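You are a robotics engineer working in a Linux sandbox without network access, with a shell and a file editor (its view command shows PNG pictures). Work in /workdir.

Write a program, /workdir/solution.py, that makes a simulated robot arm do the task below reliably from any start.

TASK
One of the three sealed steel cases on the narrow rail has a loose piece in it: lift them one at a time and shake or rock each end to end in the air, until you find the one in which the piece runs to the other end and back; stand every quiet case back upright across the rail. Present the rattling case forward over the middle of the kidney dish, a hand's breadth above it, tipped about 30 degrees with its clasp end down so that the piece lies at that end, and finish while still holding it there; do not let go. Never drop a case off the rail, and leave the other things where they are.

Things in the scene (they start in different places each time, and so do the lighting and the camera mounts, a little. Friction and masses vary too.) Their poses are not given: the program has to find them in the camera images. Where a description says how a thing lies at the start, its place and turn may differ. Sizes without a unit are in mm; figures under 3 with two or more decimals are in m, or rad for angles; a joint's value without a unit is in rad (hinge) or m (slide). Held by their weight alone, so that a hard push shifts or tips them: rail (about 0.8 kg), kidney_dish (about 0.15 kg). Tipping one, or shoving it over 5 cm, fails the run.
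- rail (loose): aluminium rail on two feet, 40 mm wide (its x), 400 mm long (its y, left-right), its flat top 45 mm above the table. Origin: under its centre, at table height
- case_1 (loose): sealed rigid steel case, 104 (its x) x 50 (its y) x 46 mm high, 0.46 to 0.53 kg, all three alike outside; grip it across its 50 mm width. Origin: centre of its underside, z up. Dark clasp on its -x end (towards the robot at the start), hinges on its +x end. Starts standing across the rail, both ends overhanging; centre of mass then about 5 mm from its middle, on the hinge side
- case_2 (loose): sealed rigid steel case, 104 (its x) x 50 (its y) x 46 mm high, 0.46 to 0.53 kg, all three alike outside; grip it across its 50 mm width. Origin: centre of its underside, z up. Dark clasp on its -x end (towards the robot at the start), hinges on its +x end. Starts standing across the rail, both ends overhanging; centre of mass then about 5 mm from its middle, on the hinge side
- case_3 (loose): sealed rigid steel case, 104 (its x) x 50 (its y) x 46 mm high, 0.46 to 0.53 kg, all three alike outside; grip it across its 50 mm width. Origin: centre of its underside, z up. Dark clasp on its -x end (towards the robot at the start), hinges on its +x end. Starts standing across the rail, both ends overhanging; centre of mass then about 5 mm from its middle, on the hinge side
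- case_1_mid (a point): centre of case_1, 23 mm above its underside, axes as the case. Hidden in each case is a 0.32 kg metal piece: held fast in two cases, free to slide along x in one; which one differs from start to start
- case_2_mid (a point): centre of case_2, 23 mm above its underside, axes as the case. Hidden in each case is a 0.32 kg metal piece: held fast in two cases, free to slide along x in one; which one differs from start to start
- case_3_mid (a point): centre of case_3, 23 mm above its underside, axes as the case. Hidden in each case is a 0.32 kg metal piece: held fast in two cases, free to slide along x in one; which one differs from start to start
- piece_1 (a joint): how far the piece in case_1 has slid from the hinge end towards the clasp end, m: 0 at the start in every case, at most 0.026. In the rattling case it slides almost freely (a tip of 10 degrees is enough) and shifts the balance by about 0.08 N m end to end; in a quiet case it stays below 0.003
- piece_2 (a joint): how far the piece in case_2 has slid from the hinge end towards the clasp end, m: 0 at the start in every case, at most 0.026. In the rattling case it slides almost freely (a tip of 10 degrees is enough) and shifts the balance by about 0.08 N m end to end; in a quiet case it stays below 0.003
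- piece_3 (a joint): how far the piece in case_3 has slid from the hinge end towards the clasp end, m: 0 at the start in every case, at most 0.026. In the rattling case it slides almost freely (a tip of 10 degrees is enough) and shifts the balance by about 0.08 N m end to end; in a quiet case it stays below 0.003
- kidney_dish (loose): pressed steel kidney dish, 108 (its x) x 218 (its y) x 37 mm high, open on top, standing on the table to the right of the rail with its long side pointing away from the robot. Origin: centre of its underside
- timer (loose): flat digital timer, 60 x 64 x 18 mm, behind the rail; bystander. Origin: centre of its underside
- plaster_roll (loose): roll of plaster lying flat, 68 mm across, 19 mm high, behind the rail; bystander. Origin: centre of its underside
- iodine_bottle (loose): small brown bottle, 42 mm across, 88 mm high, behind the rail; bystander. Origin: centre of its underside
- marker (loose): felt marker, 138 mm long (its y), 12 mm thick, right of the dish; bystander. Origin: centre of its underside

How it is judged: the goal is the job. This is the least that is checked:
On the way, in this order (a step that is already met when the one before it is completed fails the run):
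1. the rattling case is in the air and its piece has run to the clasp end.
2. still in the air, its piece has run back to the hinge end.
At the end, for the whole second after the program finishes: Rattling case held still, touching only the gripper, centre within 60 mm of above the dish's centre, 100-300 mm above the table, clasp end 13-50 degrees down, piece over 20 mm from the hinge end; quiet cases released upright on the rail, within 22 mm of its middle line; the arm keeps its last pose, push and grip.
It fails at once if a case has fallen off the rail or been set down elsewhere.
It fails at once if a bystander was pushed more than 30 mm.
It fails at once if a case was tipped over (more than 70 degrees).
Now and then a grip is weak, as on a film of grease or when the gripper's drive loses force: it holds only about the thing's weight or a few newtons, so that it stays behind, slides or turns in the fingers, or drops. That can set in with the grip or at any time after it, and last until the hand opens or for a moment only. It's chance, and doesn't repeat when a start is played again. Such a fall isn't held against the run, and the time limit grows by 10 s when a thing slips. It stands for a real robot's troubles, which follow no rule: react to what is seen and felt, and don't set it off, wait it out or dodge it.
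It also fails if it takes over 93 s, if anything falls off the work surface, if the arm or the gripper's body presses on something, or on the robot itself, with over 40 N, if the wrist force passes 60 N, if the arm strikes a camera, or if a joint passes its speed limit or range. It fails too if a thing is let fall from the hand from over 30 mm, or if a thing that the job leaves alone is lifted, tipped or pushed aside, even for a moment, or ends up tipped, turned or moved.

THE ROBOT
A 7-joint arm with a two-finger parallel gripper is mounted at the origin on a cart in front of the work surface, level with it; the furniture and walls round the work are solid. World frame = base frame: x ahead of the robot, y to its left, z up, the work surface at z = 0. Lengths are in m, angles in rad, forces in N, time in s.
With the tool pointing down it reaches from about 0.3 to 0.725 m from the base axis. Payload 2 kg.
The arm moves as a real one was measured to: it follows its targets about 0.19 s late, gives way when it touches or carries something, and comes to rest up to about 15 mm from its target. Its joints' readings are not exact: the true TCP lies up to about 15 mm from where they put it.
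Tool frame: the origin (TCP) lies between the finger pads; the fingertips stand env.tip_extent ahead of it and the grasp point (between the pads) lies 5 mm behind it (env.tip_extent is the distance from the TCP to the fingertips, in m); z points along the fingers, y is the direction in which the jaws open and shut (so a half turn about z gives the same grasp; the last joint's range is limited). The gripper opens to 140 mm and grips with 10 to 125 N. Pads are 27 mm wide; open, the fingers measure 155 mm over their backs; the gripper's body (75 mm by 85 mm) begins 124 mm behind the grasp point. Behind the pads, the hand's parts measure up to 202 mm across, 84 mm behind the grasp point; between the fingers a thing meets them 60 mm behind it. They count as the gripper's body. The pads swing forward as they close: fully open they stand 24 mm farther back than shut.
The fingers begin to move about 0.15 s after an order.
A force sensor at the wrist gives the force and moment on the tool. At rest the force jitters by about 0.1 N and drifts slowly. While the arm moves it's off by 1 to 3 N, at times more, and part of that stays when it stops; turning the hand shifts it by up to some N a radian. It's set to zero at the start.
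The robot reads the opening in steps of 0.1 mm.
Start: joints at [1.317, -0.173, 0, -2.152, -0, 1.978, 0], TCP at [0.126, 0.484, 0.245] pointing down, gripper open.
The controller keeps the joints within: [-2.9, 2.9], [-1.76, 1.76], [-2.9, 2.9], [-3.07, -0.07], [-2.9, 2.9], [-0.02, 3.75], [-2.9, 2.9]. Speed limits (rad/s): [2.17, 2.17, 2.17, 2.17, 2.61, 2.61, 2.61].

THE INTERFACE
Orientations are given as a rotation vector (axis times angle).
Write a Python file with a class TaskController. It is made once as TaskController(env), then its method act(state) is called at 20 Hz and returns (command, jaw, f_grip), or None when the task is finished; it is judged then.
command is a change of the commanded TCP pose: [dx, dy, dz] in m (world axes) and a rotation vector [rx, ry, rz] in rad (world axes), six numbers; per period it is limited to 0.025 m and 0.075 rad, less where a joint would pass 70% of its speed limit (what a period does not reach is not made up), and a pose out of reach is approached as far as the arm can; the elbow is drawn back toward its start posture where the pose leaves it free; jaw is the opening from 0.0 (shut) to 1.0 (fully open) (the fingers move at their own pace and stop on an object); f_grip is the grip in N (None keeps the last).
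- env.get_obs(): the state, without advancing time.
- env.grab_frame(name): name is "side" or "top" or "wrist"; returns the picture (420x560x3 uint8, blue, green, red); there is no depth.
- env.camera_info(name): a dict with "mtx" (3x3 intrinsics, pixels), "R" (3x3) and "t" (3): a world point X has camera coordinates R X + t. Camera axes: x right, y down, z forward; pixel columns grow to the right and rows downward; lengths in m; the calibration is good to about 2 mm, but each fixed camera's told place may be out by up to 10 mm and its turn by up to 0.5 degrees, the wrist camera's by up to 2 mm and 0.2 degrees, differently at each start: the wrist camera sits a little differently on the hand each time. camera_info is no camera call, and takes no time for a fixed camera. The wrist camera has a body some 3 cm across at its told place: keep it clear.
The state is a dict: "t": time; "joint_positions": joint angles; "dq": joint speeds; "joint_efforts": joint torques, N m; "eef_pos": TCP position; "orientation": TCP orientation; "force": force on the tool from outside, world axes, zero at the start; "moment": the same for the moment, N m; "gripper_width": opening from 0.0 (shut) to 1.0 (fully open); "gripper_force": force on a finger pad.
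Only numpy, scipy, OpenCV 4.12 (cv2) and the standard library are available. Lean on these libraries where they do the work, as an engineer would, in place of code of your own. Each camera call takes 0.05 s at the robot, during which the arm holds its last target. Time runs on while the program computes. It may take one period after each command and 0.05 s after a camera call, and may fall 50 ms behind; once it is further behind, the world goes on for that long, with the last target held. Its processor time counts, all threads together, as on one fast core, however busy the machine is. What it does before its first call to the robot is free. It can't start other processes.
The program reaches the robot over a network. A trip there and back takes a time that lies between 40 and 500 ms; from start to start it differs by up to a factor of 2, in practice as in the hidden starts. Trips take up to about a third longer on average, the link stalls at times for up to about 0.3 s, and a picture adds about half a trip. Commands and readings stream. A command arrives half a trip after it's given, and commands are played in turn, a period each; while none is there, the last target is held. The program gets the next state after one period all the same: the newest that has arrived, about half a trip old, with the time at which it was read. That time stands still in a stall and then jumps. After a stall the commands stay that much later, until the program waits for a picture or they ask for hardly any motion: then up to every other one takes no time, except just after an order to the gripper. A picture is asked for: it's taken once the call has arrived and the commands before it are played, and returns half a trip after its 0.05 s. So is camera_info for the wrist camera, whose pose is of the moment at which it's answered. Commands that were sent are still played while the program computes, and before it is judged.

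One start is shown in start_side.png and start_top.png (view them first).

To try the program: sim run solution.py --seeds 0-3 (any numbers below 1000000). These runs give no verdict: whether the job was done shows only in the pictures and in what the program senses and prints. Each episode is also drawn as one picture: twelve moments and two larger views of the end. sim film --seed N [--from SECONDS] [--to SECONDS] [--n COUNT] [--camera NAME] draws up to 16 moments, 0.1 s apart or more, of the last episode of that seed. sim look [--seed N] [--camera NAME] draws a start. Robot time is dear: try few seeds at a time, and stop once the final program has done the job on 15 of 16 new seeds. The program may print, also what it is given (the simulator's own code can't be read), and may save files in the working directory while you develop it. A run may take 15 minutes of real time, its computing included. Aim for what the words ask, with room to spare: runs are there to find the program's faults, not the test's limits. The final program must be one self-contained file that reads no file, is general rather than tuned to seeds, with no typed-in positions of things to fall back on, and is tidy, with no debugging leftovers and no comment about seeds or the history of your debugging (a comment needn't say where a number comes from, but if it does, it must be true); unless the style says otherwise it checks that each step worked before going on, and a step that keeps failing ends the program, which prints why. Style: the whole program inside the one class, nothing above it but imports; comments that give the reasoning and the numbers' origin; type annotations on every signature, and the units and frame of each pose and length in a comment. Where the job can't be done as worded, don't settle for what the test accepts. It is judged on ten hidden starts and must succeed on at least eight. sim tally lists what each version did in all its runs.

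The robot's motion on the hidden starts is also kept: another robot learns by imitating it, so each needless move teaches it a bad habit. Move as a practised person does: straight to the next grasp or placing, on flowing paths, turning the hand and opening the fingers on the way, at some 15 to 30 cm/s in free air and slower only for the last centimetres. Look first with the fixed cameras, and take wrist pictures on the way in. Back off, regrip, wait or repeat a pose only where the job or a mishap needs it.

View /workdir/start_side.png

View /workdir/start_top.png

```bash
cd /workdir; ls -la; sim --help; sim run --help; sim look --help; sim film --help; nproc; python3 -V
```

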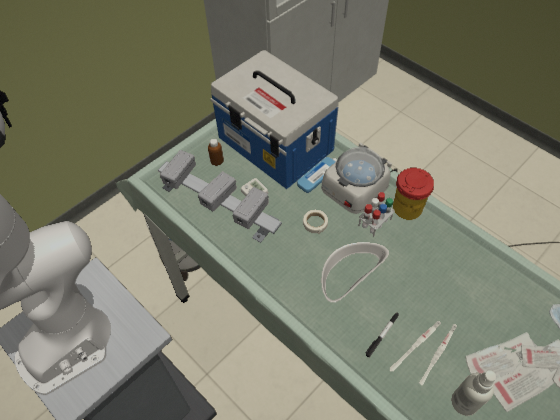

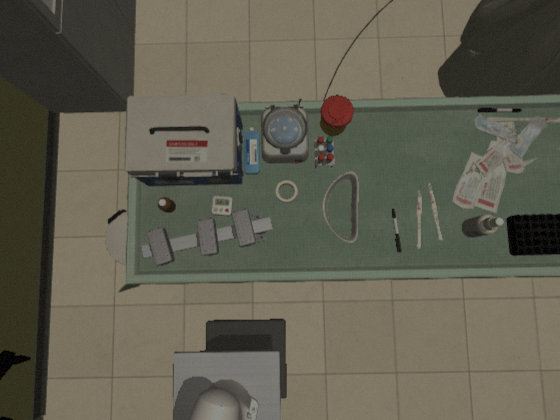

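```text
total 652
drwxr-xr-x  3 agent agent   4096 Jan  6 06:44 .
drwxr-xr-x 23 root  root    4096 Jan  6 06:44 ..
drwxr-xr-x  2 agent agent   4096 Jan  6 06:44 pics
-rw-r--r--  1 agent agent 307464 Jan  1  1970 start_side.png
-rw-r--r--  1 agent agent 340003 Jan  1  1970 start_top.png
usage: sim [-h] {run,look,film,tally} ...

positional arguments:
  {run,look,film,tally}

options:
  -h, --help            show this help message and exit
usage: sim run [-h] [--seeds SEEDS] [--film] program

positional arguments:
  program

options:
  -h, --help     show this help message and exit
  --seeds SEEDS
  --film
usage: sim look [-h] [--seed SEED] [--camera CAMERA]

options:
  -h, --help       show this help message and exit
  --seed SEED
  --camera CAMERA
usage: sim film [-h] [--seed SEED] [--from START] [--to STOP] [--n N]
                [--camera CAMERA]

options:
  -h, --help       show this help message and exit
  --seed SEED
  --from START
  --to STOP
  --n N
  --camera CAMERA
4
Python 3.13.15
```

```bash
cd /workdir; for s in 0 1 2 3; do sim look --seed $s; done; sim look --seed 0 --camera wrist; ls pics; sim tally; python3 -c "import cv2,scipy,numpy;print(cv2.__version__,scipy.__version__,numpy.__version__)"; pip list 2>/dev/null
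```

```text
picture: /workdir/pics/look_1.png
picture: /workdir/pics/look_2.png
picture: /workdir/pics/look_3.png
picture: /workdir/pics/look_4.png
picture: /workdir/pics/look_5.png
look_1.png
look_2.png
look_3.png
look_4.png
look_5.png
no runs yet
4.12.0 1.16.1 2.3.5
```

View /workdir/pics/look_1.png

View /workdir/pics/look_2.png

View /workdir/pics/look_5.png

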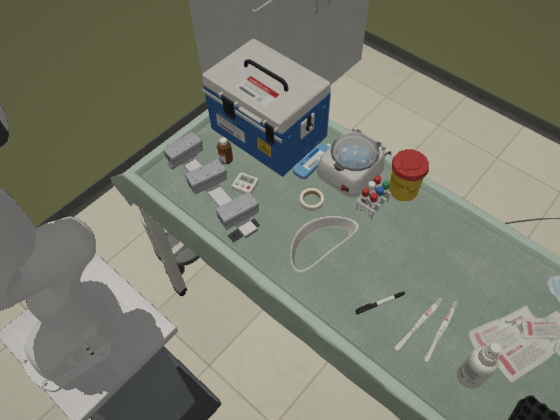

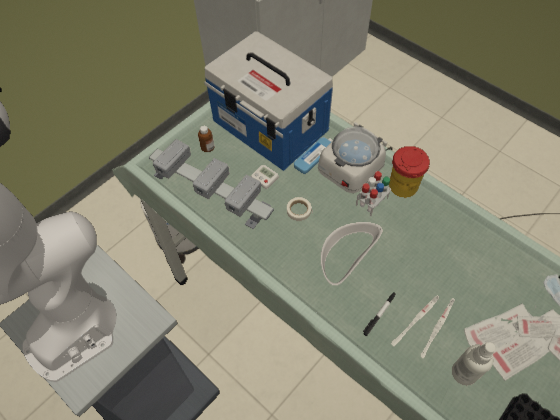

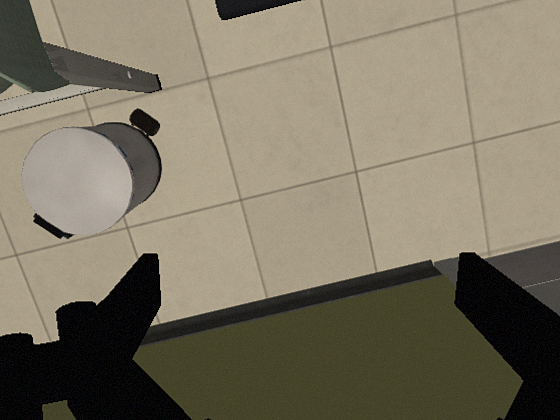

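```bash
cd /workdir; mkdir -p d; cat > probe0.py <<'E'
import numpy as np, cv2, pickle, os, time
class TaskController:
    def __init__(s, env):
        s.env=env; s.n=0
    def act(s, st):
        e=s.env
        D={'st':st,'tip':e.tip_extent}
        for c in ('top','side','wrist'):
            D[c]=(e.grab_frame(c), e.camera_info(c)); print(c,e.get_obs()['t'])
        k=len(os.listdir('/workdir/d'))
        pickle.dump(D,open(f'/workdir/d/s{k}_{os.getpid()}.pkl','wb'))
        np.set_printoptions(precision=4,suppress=True)
        print(st, e.tip_extent, [a for a in dir(e) if a[0]!='_'])
        for c in ('top','side','wrist'):
            i=D[c][1]; print(c,i, -np.array(i['R']).T@i['t'])
        return None
E
sim run probe0.py --seeds 0-1; ls d
```

```text
seed 0: ran (2.17 s)
  peaks (forces smoothed over 0.04 s; joint_speed as a share of its limit): {'wrist_N': 0.05, 'joint_speed': 0.0}
  printed:
    top 0.1833
    side 0.4333
    wrist 0.8
    {'t': 0.0, 'joint_positions': array([ 1.317 , -0.1741, -0.0002, -2.1509,  0.    ,  1.9786,  0.    ]), 'dq': array([-0.0007, -0.0004, -0.0008, -0.0002, -0.0001,  0.0013,  0.0001]), 'joint_efforts': array([  0.0064, -25.2363,  -0.172 ,  23.6818,   0.6574,   2.486 ,
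             0.0057]), 'eef_pos': array([0.1258, 0.4844, 0.246 ]), 'orientation': array([-2.484 , -1.9215, -0.0022]), 'force': array([0., 0., 0.]), 'moment': array([-0.0025, -0.0016, -0.0037]), 'gripper_force': 0.0, 'gripper_width': 0.9998999999999999} 0.014 ['Unreachable', 'camera_info', 'get_obs', 'grab_frame', 'tip_extent']
    top {'mtx': array([[451.7473,   0.    , 275.269 ],
           [  0.    , 451.7473, 209.0409],
           [  0.    ,   0.    ,   1.    ]]), 'R': array([[-0.0002, -1.    ,  0.0016],
           [-0.9922, -0.    , -0.1249],
           [ 0.1249, -0.0016, -0.9922]]), 't': array([-0.142 ,  0.569 ,  1.3153])} [ 0.4003 -0.1399  1.3763]
    side {'mtx': array([[521.1459,   0.    , 287.3719],
           [  0.    , 521.1459, 209.7264],
           [  0.    ,   0.    ,   1.    ]]), 'R': array([[ 0.6563, -0.7543, -0.018 ],
           [-0.6306, -0.5352, -0.5621],
           [ 0.4143,  0.3803, -0.8269]]), 't': array([-0.4801,  0.2877,  1.2596])} [-0.0254 -0.6871  1.1947]
    wrist {'mtx': array([[450.8094,   0.    , 272.727 ],
           [  0.    , 450.8094, 212.7314],
           [  0.    ,   0.    ,   1.    ]]), 'R': array([[-0.9681,  0.2506, -0.0001],
           [ 0.243 ,  0.9391,  0.2428],
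           [ 0.061 ,  0.2351, -0.9701]]), 't': array([ 0.0151, -0.5173,  0.3398])} [0.1196 0.4021 0.4553]
seed 1: ran (2.11 s)
  peaks (forces smoothed over 0.04 s; joint_speed as a share of its limit): {'wrist_N': 0.05, 'joint_speed': 0.0}
  printed:
    top 0.1667
    side 0.3917
    wrist 0.75
    {'t': 0.0, 'joint_positions': array([ 1.317 , -0.1741, -0.0002, -2.1509,  0.    ,  1.9786, -0.    ]), 'dq': array([-0.0006, -0.0001,  0.0006,  0.0004,  0.    ,  0.0008,  0.0003]), 'joint_efforts': array([  0.0089, -25.218 ,  -0.1632,  23.7035,   0.6736,   2.493 ,
             0.0054]), 'eef_pos': array([0.1258, 0.4844, 0.246 ]), 'orientation': array([-2.484 , -1.9215, -0.0022]), 'force': array([0., 0., 0.]), 'moment': array([ 0.0036, -0.0083,  0.0025]), 'gripper_force': 0.0, 'gripper_width': 0.9998999999999999} 0.014 ['Unreachable', 'camera_info', 'get_obs', 'grab_frame', 'tip_extent']
    top {'mtx': array([[451.7473,   0.    , 275.269 ],
           [  0.    , 451.7473, 209.0409],
           [  0.    ,   0.    ,   1.    ]]), 'R': array([[-0.0191, -0.9998,  0.002 ],
           [-0.9947,  0.0188, -0.1008],
           [ 0.1008, -0.0039, -0.9949]]), 't': array([-0.1443,  0.5338,  1.3213])} [ 0.3951 -0.1491  1.3687]
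    side {'mtx': array([[521.1459,   0.    , 287.3719],
           [  0.    , 521.1459, 209.7264],
           [  0.    ,   0.    ,   1.    ]]), 'R': array([[ 0.6648, -0.747 , -0.0059],
           [-0.6318, -0.558 , -0.538 ],
           [ 0.3986,  0.3614, -0.8429]]), 't': array([-0.4976,  0.2697,  1.2767])} [-0.0077 -0.6826  1.2183]
    wrist {'mtx': array([[450.8094,   0.    , 272.727 ],
           [  0.    , 450.8094, 212.7314],
           [  0.    ,   0.    ,   1.    ]]), 'R': array([[-0.9681,  0.2506, -0.0001],
           [ 0.243 ,  0.9391,  0.2428],
           [ 0.061 ,  0.2351, -0.9701]]), 't': array([ 0.0151, -0.5173,  0.3398])} [0.1196 0.4021 0.4553]
2 run
s0_948.pkl
s1_946.pkl
```

```bash
cd /workdir; sim run probe0.py --seeds 2-9 | grep -E "^seed|^    (top|side|wrist) [0-9]"; cat > v.py <<'E'
import pickle,glob,cv2,numpy as np
fs=sorted(glob.glob('d/s*.pkl'))
def ortho(im,ci,z,x0=0.28,x1=0.78,y0=-0.45,y1=0.4,s=0.001):
    xs=np.arange(x1,x0,-s); ys=np.arange(y1,y0,-s)
    X,Y=np.meshgrid(xs,ys,indexing='ij')
    P=np.stack([X,Y,np.full_like(X,z)],-1)@ci['R'].T+ci['t']
    p=P@ci['mtx'].T; 
    return cv2.remap(im,(p[...,0]/p[...,2]).astype('f4'),(p[...,1]/p[...,2]).astype('f4'),cv2.INTER_CUBIC)
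if __name__=='__main__':
  o=[]
  for f in fs:
    D=pickle.load(open(f,'rb'))
    o.append(ortho(*D['top'],0.091))
  cv2.imwrite('o1.png',np.vstack([np.hstack(o[i:i+2]) for i in (0,2,4)]))
  cv2.imwrite('o2.png',np.vstack([np.hstack(o[i:i+2]) for i in (6,8)]))
E
python3 v.py; ls d
```

View /workdir/o1.png

View /workdir/o2.png

```text
seed 2: ran (2.09 s)
    top 0.1667
    side 0.3917
    wrist 0.7333
seed 3: ran (1.91 s)
    top 0.1333
    side 0.3083
    wrist 0.5667
seed 4: ran (2.05 s)
    top 0.1583
    side 0.3833
    wrist 0.6917
seed 5: ran (1.85 s)
    top 0.125
    side 0.2833
    wrist 0.5167
seed 6: ran (2.02 s)
    top 0.15
    side 0.35
    wrist 0.6667
seed 7: ran (1.92 s)
    top 0.1333
    side 0.3083
    wrist 0.575
seed 8: ran (2.18 s)
    top 0.1917
    side 0.4417
    wrist 0.8167
seed 9: ran (1.87 s)
    top 0.1333
    side 0.2917
    wrist 0.5333
s0_948.pkl
s1_946.pkl
s2_987.pkl
s3_985.pkl
s4_986.pkl
s5_989.pkl
s6_1017.pkl
s7_1020.pkl
s8_1023.pkl
s9_1026.pkl
```

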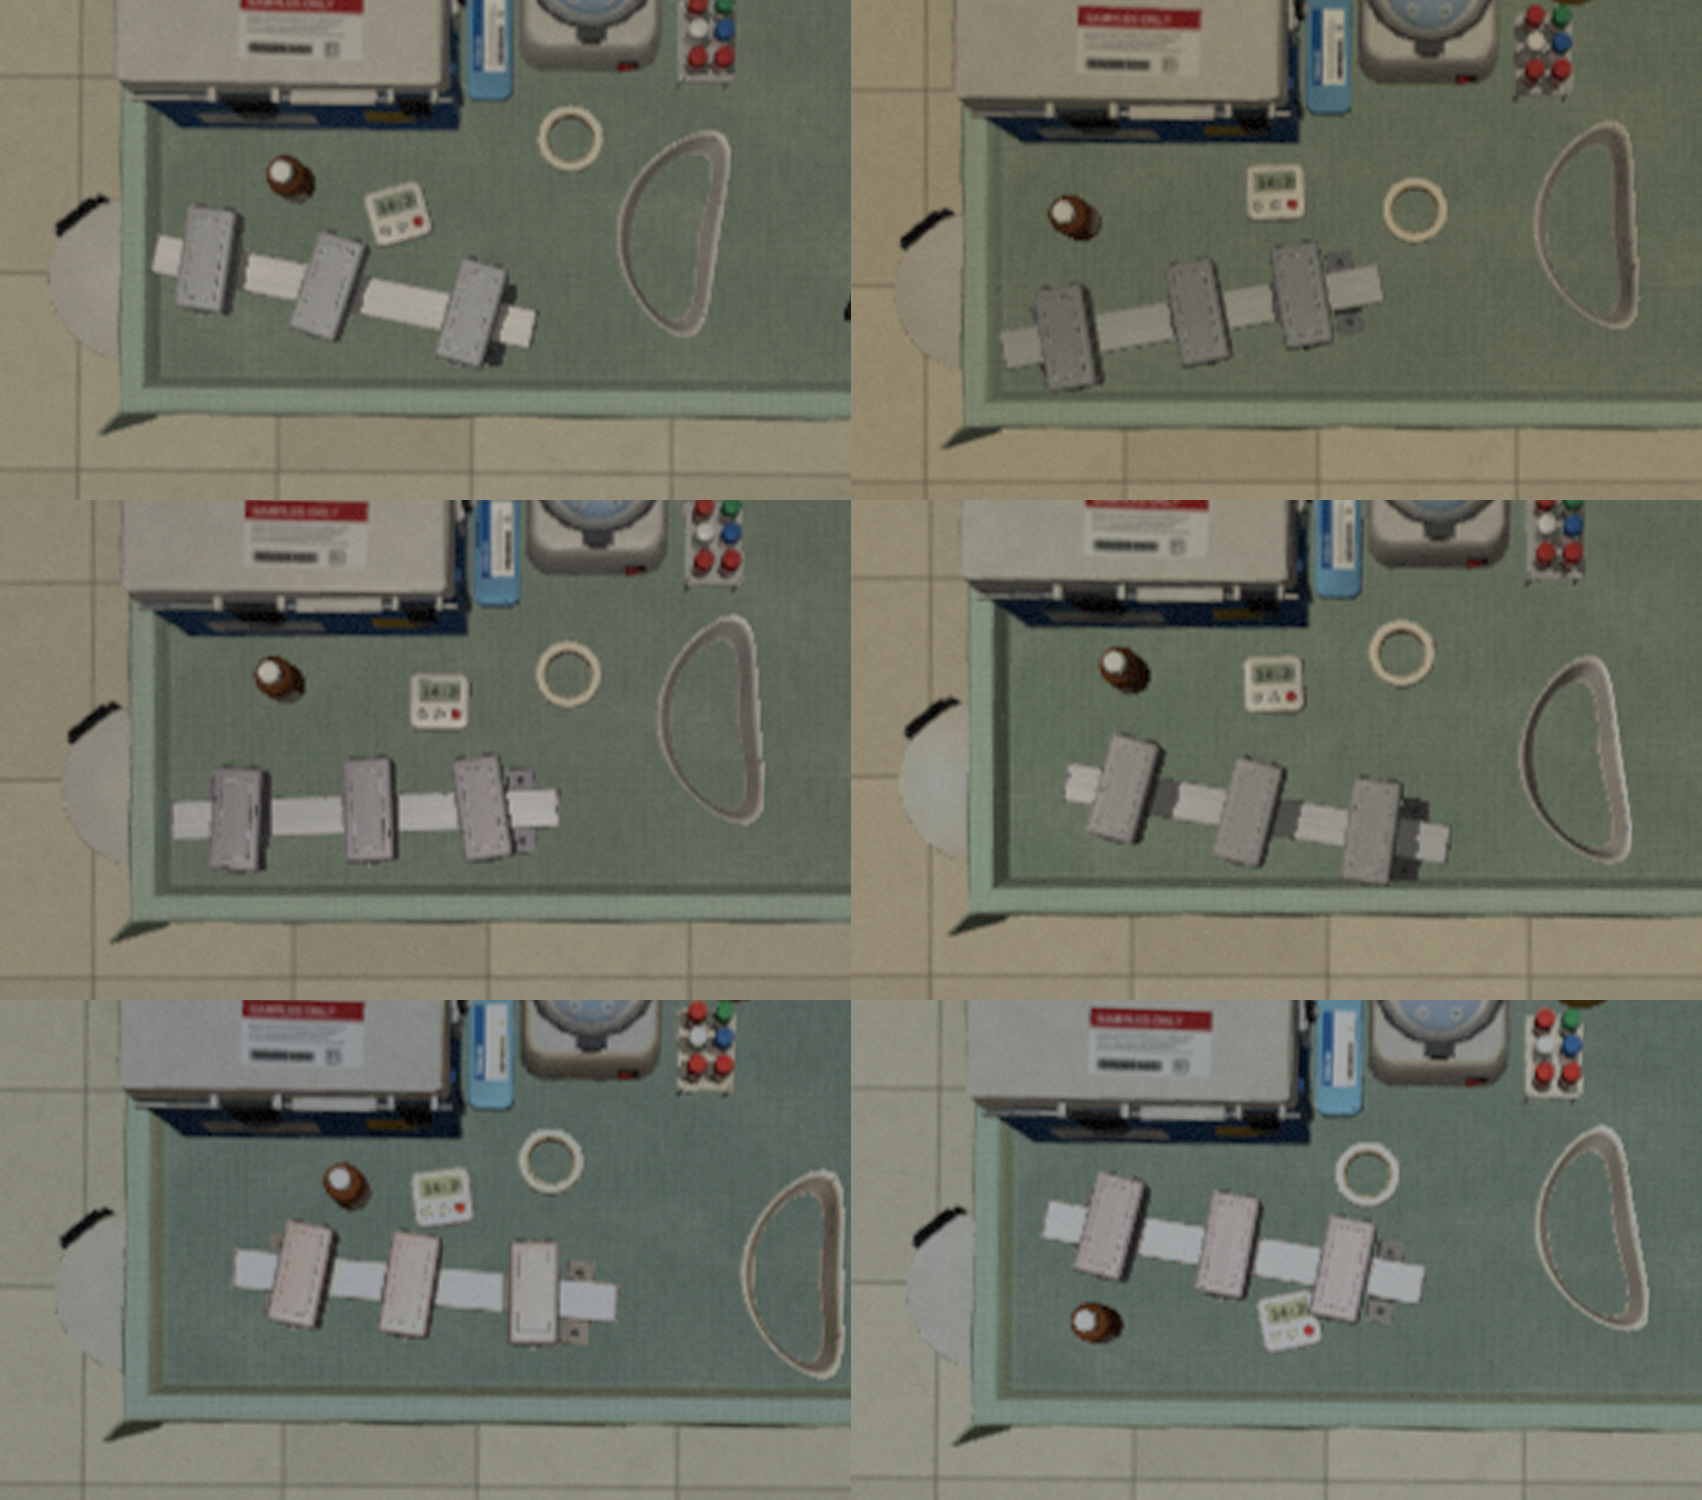

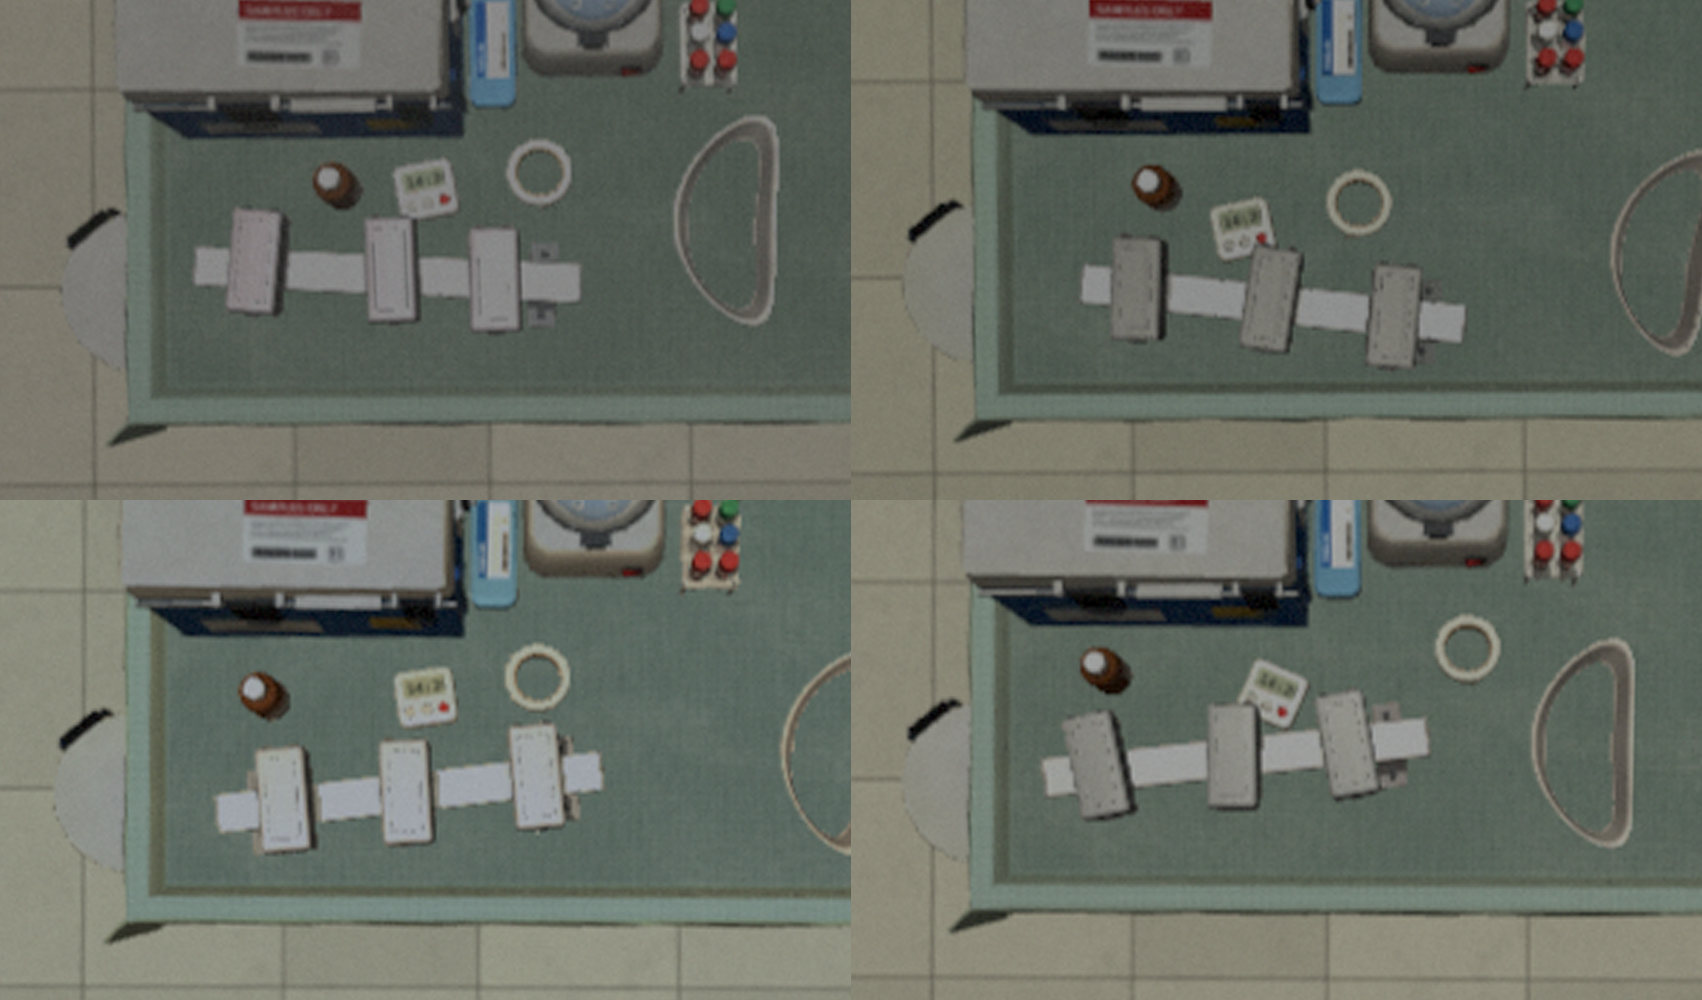

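```bash
cd /workdir; cat > v2.py <<'E'
from v import *
o=[]
for f in fs[:10]:
    D=pickle.load(open(f,'rb'))
    im=ortho(*D['top'],0.091,0.3,0.8,-0.5,0.45,0.002).astype('f4')
    g=(im[...,1]-(im[...,0]+im[...,2])/2)/(im.sum(-1)+10)
    t=np.median(g[60:190,80:450]); print(t, np.median(im[60:190,80:450].reshape(-1,3),0))
    o.append((np.clip(1-g/t,0,1)*255).astype('u1'))
cv2.imwrite('o1.png',np.vstack([np.hstack(o[i:i+3]) for i in (0,3,6)]))
D=pickle.load(open(fs[1],'rb'))
cv2.imwrite('o2.png',np.vstack([cv2.resize(D['top'][0][150:290,110:390],None,fx=5,fy=5,interpolation=cv2.INTER_NEAREST),cv2.resize(D['side'][0][120:260,110:390],None,fx=5,fy=5,interpolation=cv2.INTER_NEAREST)]))
E
python3 v2.py
```

View /workdir/o1.png

View /workdir/o2.png

```text
0.03846154 [ 88. 103.  95.]
0.042402826 [ 81. 100.  94.]
0.034883723 [ 89. 103.  95.]
0.041254126 [ 88. 105.  96.]
0.03264605 [ 94. 101.  89.]
0.035256412 [ 96. 106.  93.]
0.031007752 [82. 90. 81.]
0.036398467 [81. 91. 80.]
0.035598706 [ 98. 106.  92.]
0.035947714 [ 91. 101.  90.]
```

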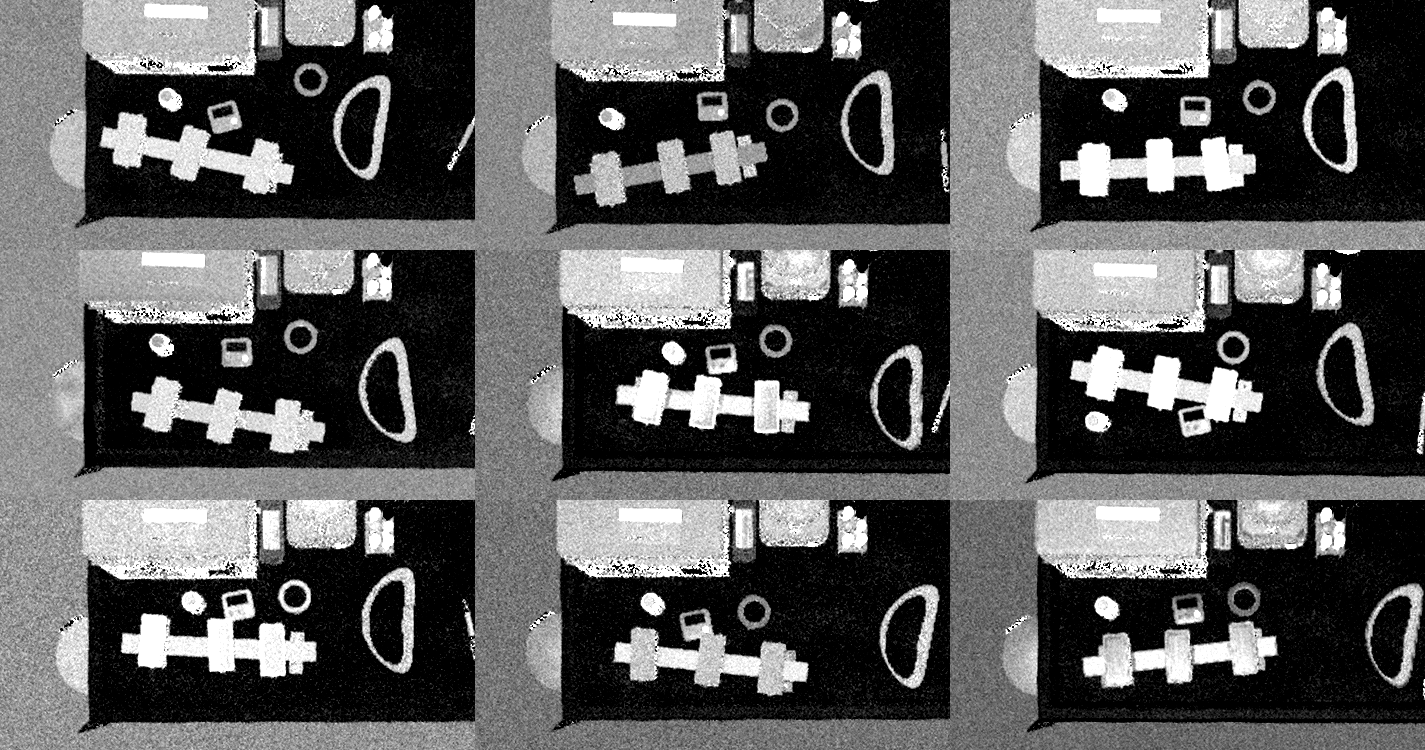

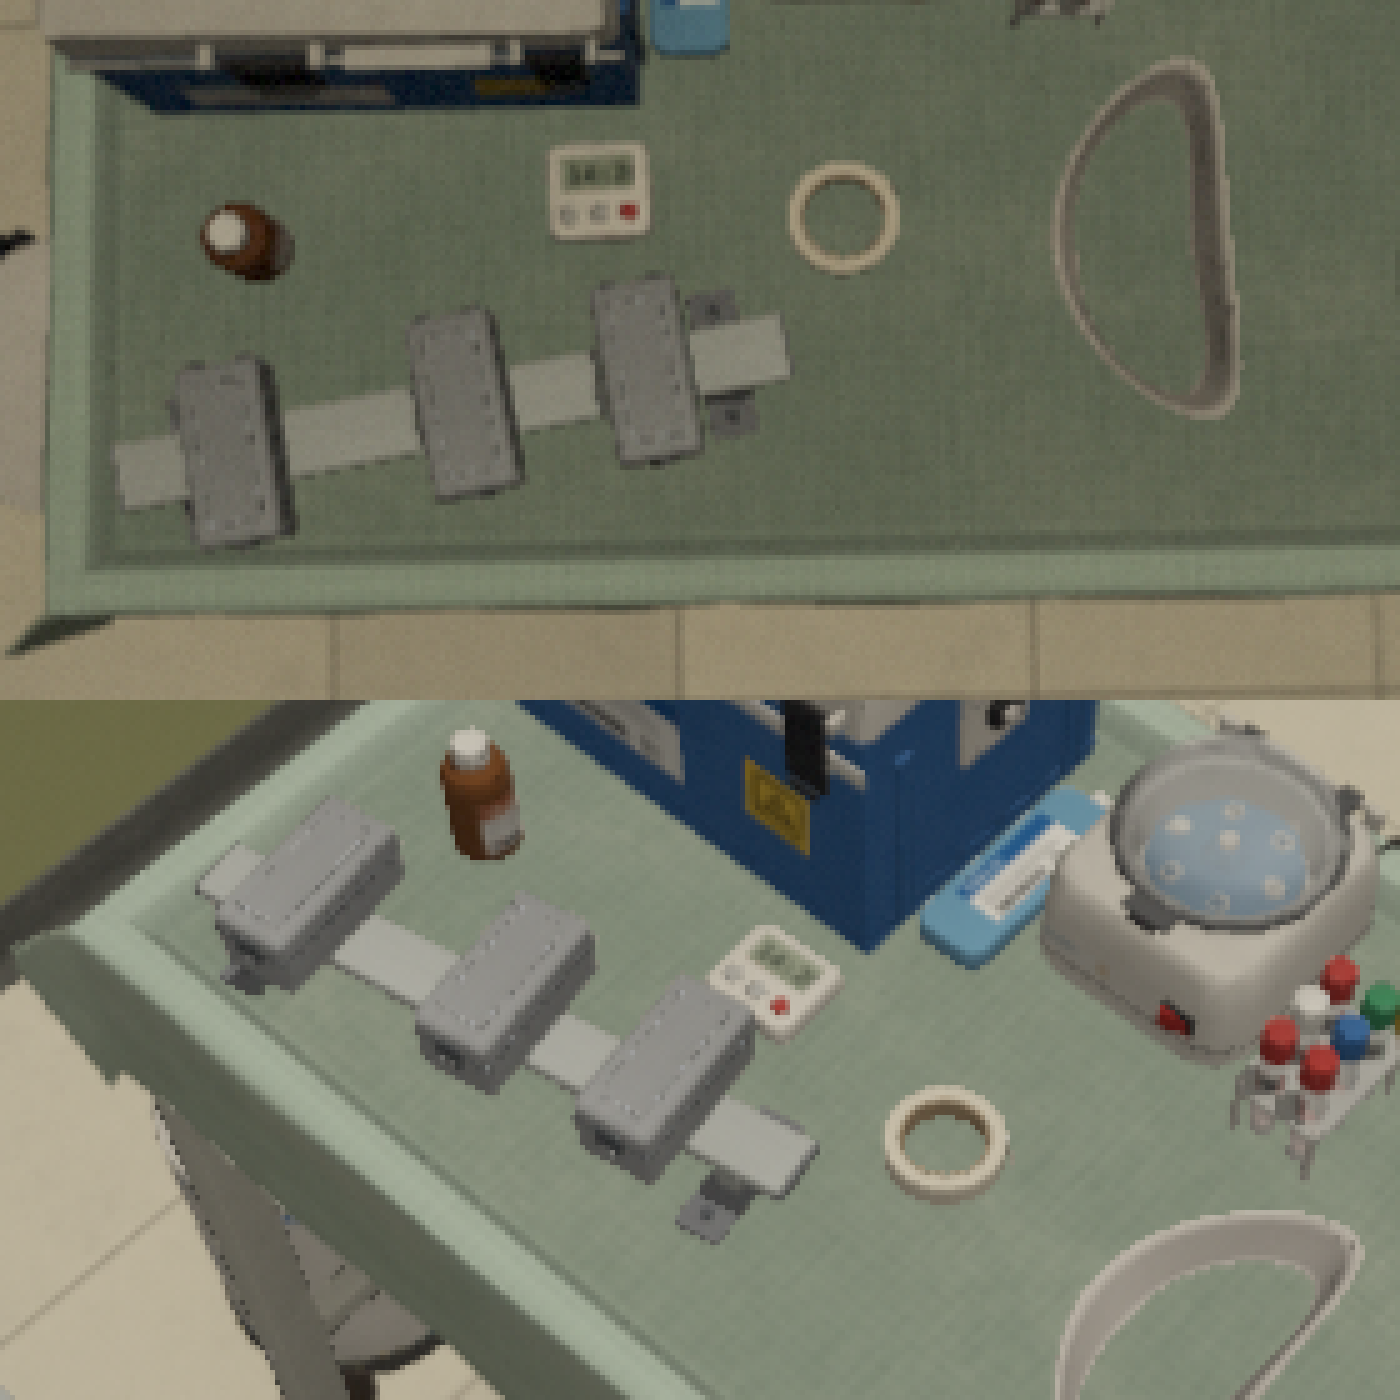

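```bash
cd /workdir; cat > det.py <<'E'
import numpy as np, cv2, time
from v import fs,pickle,ortho
def rz(a): c,s=np.cos(a),np.sin(a); return np.array([[c,-s,0],[s,c,0],[0,0,1]])
def plan(im,cam,c,yaw,half,res):
    n=np.round(np.array(half)/res).astype(int); R=rz(yaw)
    A=np.column_stack([R[:,1]*res,R[:,0]*res,c-R[:,:2]@(n*res)])
    H=cam['R']@A; H[:,2]+=cam['t']
    return cv2.warpPerspective(im,cam['mtx']@H,(2*n[1]+1,2*n[0]+1),flags=cv2.INTER_LINEAR|cv2.WARP_INVERSE_MAP,borderMode=cv2.BORDER_REPLICATE),A
def notgreen(im,cam):
    f=cv2.GaussianBlur(im.astype('f4'),(0,0),0.7)
    g=(f[...,1]-(f[...,0]+f[...,2])/2)/(f.sum(-1)+10)
    t=np.median(plan(g,cam,np.array([.52,-.05,0]),0,(.14,.4),.005)[0])
    return np.clip((0.8*t-g)/(0.3*t),0,1).astype('f4')
def box(p,lx,ly,res): return cv2.blur(p,(int(round(ly/res/2))*2+1,int(round(lx/res/2))*2+1))
def rail(m,cam):
    best=(-9,); res=.004
    for yaw in np.radians(np.arange(-30,31,1.5)):
        p,A=plan(m,cam,np.array([.52,.1,.045]),yaw,(.25,.45),res)
        s=box(p,.036,.396,res); s=2*s-box(p,.07,.43,res)*1.5
        i=np.unravel_index(s.argmax(),s.shape)
        if s[i]>best[0]: best=(s[i],A@[i[1],i[0],1],yaw)
    return best
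def cases(im,m,cam,rc,ry):
    res=.002; g=np.log(im.astype('f4').mean(-1)+15); f=np.dstack([g,m]); out=[]
    for yaw in ry+np.radians(np.arange(-14,15,2)):
        p,A=plan(f,cam,np.array([*rc[:2],.091]),yaw,(.14,.26),res)
        G,M=p[...,0],p[...,1]
        def e(ax,lx,ly): return box(np.minimum(np.abs(np.gradient(G,axis=ax))/.08,1),lx,ly,res)
        ey=e(1,.096,.002); ex=e(0,.002,.042)
        sides=np.stack([np.roll(ey,12,1),np.roll(ey,-12,1),np.roll(ex,26,0),np.roll(ex,-26,0)])
        s=sides.mean(0)+2*box(M,.1,.046,res)-box(M,.12,.066,res)-box(np.minimum(np.hypot(*np.gradient(G))/.08,1),.09,.036,res)
        mx=(s==cv2.dilate(s,np.ones((15,15))))
        for i,j in zip(*np.nonzero(mx)):
            P=A@[j,i,1]; l=rz(ry).T@(P-rc)
            if abs(l[0])<.03 and abs(l[1])<.2: out.append((s[i,j],P,yaw))
    out.sort(key=lambda a:-a[0]); k=[]
    for o in out:
        if all(np.linalg.norm(o[1]-q[1])>.06 for q in k): k.append(o)
    return k
def dish(m,cam,rc):
    res=.003
    p,A=plan(m,cam,np.array([.55,rc[1]-.42,.037]),0,(.25,.32),res)
    b=cv2.morphologyEx((p>.5).astype('u1'),cv2.MORPH_CLOSE,np.ones((3,3)))
    out=[]
    for c in cv2.findContours(b,cv2.RETR_LIST,cv2.CHAIN_APPROX_NONE)[0]:
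        (u,v),wh,a=cv2.minAreaRect(c); wh=np.sort(wh)*res
        out.append((np.abs(wh-[.108,.218]).sum(),A@[u,v,1],wh))
    out.sort(key=lambda a:a[0]); return out[:3]
if __name__=='__main__':
  np.set_printoptions(precision=3,suppress=True); O=[]
  for f in fs:
    D=pickle.load(open(f,'rb')); im,cam=D['top']; t=time.time()
    m=notgreen(im,cam); s,rc,ry=rail(m,cam); k=cases(im,m,cam,rc,ry); d=dish(m,cam,rc)
    print(f,round(time.time()-t,3),s,rc,np.degrees(ry),[round(float(a[0]),2) for a in k],d[0],d[1][0::2])
    print('   ',[(rz(ry).T@(a[1]-rc))[:2] for a in k[:3]])
    o=ortho(im,cam,.091,.3,.7,-.15,.4)
    for a in k[:3]:
        P=np.array([[1,1],[1,-1],[-1,-1],[-1,1]])*[.052,.025]@rz(a[2])[:2,:2].T+a[1][:2]
        cv2.polylines(o,[np.int32(np.c_[(.4-P[:,1])*1000,(.7-P[:,0])*1000])],True,(0,0,255))
    O.append(o)
  cv2.imwrite('o1.png',np.vstack([np.hstack(O[i:i+3]) for i in (0,3,6)]))
E
python3 det.py
```

View /workdir/o1.png

```text
d/s0_948.pkl 0.142 0.9364797 [0.493 0.064 0.045] -10.5 [1.83, 1.79, 1.79, 1.01, 0.77] (np.float64(0.0027061195373535157), array([ 0.558, -0.274,  0.037]), array([0.11 , 0.219])) (np.float64(0.07161830139160157), array([0.077, 0.177]))
    [array([-0.   , -0.137]), array([0.003, 0.01 ]), array([0.001, 0.134])]
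d/s1_946.pkl 0.097 0.9318501 [0.465 0.065 0.045] 10.5 [1.77, 1.72, 1.7, 0.77, 0.73, 0.64, 0.6] (np.float64(0.0027534790039062534), array([ 0.561, -0.34 ,  0.037]), array([0.109, 0.217])) (np.float64(0.07560845565795898), array([0.075, 0.175]))
    [array([-0.002, -0.012]), array([-0.004, -0.118]), array([0.002, 0.124])]
d/s2_987.pkl 0.105 0.9019798 [0.469 0.043 0.045] 1.5000000000000002 [1.78, 1.74, 1.65, 0.82, 0.8, 0.69] (np.float64(0.005909629821777354), array([ 0.566, -0.314,  0.037]), array([0.11 , 0.222])) (np.float64(0.03800000000000002), array([0.144, 0.216]))
    [array([-0.002, -0.01 ]), array([-0.003, -0.124]), array([-0.001,  0.122])]
d/s3_985.pkl 0.093 0.9302535 [ 0.469 -0.     0.045] -10.5 [1.87, 1.83, 1.8, 0.6] (np.float64(0.003135765075683597), array([ 0.522, -0.326,  0.037]), array([0.111, 0.218])) (np.float64(0.0748356876373291), array([0.076, 0.175]))
    [array([-0.002, -0.12 ]), array([-0.004,  0.004]), array([-0.003,  0.133])]
d/s4_986.pkl 0.096 0.8969923 [ 0.499 -0.019  0.045] -4.5 [1.91, 1.88, 1.83, 0.83, 0.81, 0.75] (np.float64(0.0020000000000000018), array([ 0.511, -0.403,  0.037]), array([0.108, 0.216])) (np.float64(0.07699999999999999), array([0.075, 0.174]))
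    [array([-0.003,  0.01 ]), array([-0.002, -0.117]), array([-0.001,  0.119])]
d/s5_989.pkl 0.099 0.88908577 [0.534 0.024 0.045] -10.5 [1.9, 1.85, 1.83, 0.88, 0.71, 0.7] (np.float64(0.000641483306884752), array([ 0.554, -0.343,  0.037]), array([0.109, 0.218])) (np.float64(0.07397634506225587), array([0.075, 0.177]))
    [array([0.002, 0.002]), array([-0.002,  0.12 ]), array([-0.004, -0.116])]
d/s6_1017.pkl 0.094 0.89959514 [0.512 0.02  0.045] -3.0000000000000004 [1.95, 1.91, 1.81, 0.83, 0.83] (np.float64(0.0034369735717773436), array([ 0.567, -0.331,  0.037]), array([0.11 , 0.219])) (np.float64(0.035), array([0.111, 0.186]))
    [array([-0.004, -0.113]), array([0.002, 0.128]), array([ 0.001, -0.008])]
d/s7_1020.pkl 0.099 0.9384208 [ 0.48  -0.016  0.045] -6.000000000000001 [1.78, 1.78, 1.72, 0.8, 0.75, 0.7] (np.float64(0.0017438812255859276), array([ 0.54 , -0.422,  0.037]), array([0.109, 0.218])) (np.float64(0.071560697555542), array([0.076, 0.178]))
    [array([ 0.004, -0.002]), array([-0.004,  0.132]), array([-0.006, -0.128])]
d/s8_1023.pkl 0.107 0.9264376 [ 0.491 -0.004  0.045] 6.000000000000001 [2.0, 1.96, 1.91, 0.81, 0.69] (np.float64(0.001563110351562494), array([ 0.541, -0.445,  0.037]), array([0.108, 0.217])) (np.float64(0.10099999999999998), array([0.081, 0.144]))
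    [array([-0.002, -0.002]), array([-0.   , -0.132]), array([0.004, 0.12 ])]
d/s9_1026.pkl 0.068 0.8979565 [0.528 0.02  0.045] 6.000000000000001 [1.93, 1.88, 1.87, 1.01, 0.76, 0.75] (np.float64(0.0040000000000000036), array([ 0.542, -0.338,  0.037]), array([0.105, 0.219])) (np.float64(0.077), array([0.072, 0.177]))
    [array([-0.006,  0.001]), array([-0.004, -0.115]), array([-0.002,  0.136])]
```

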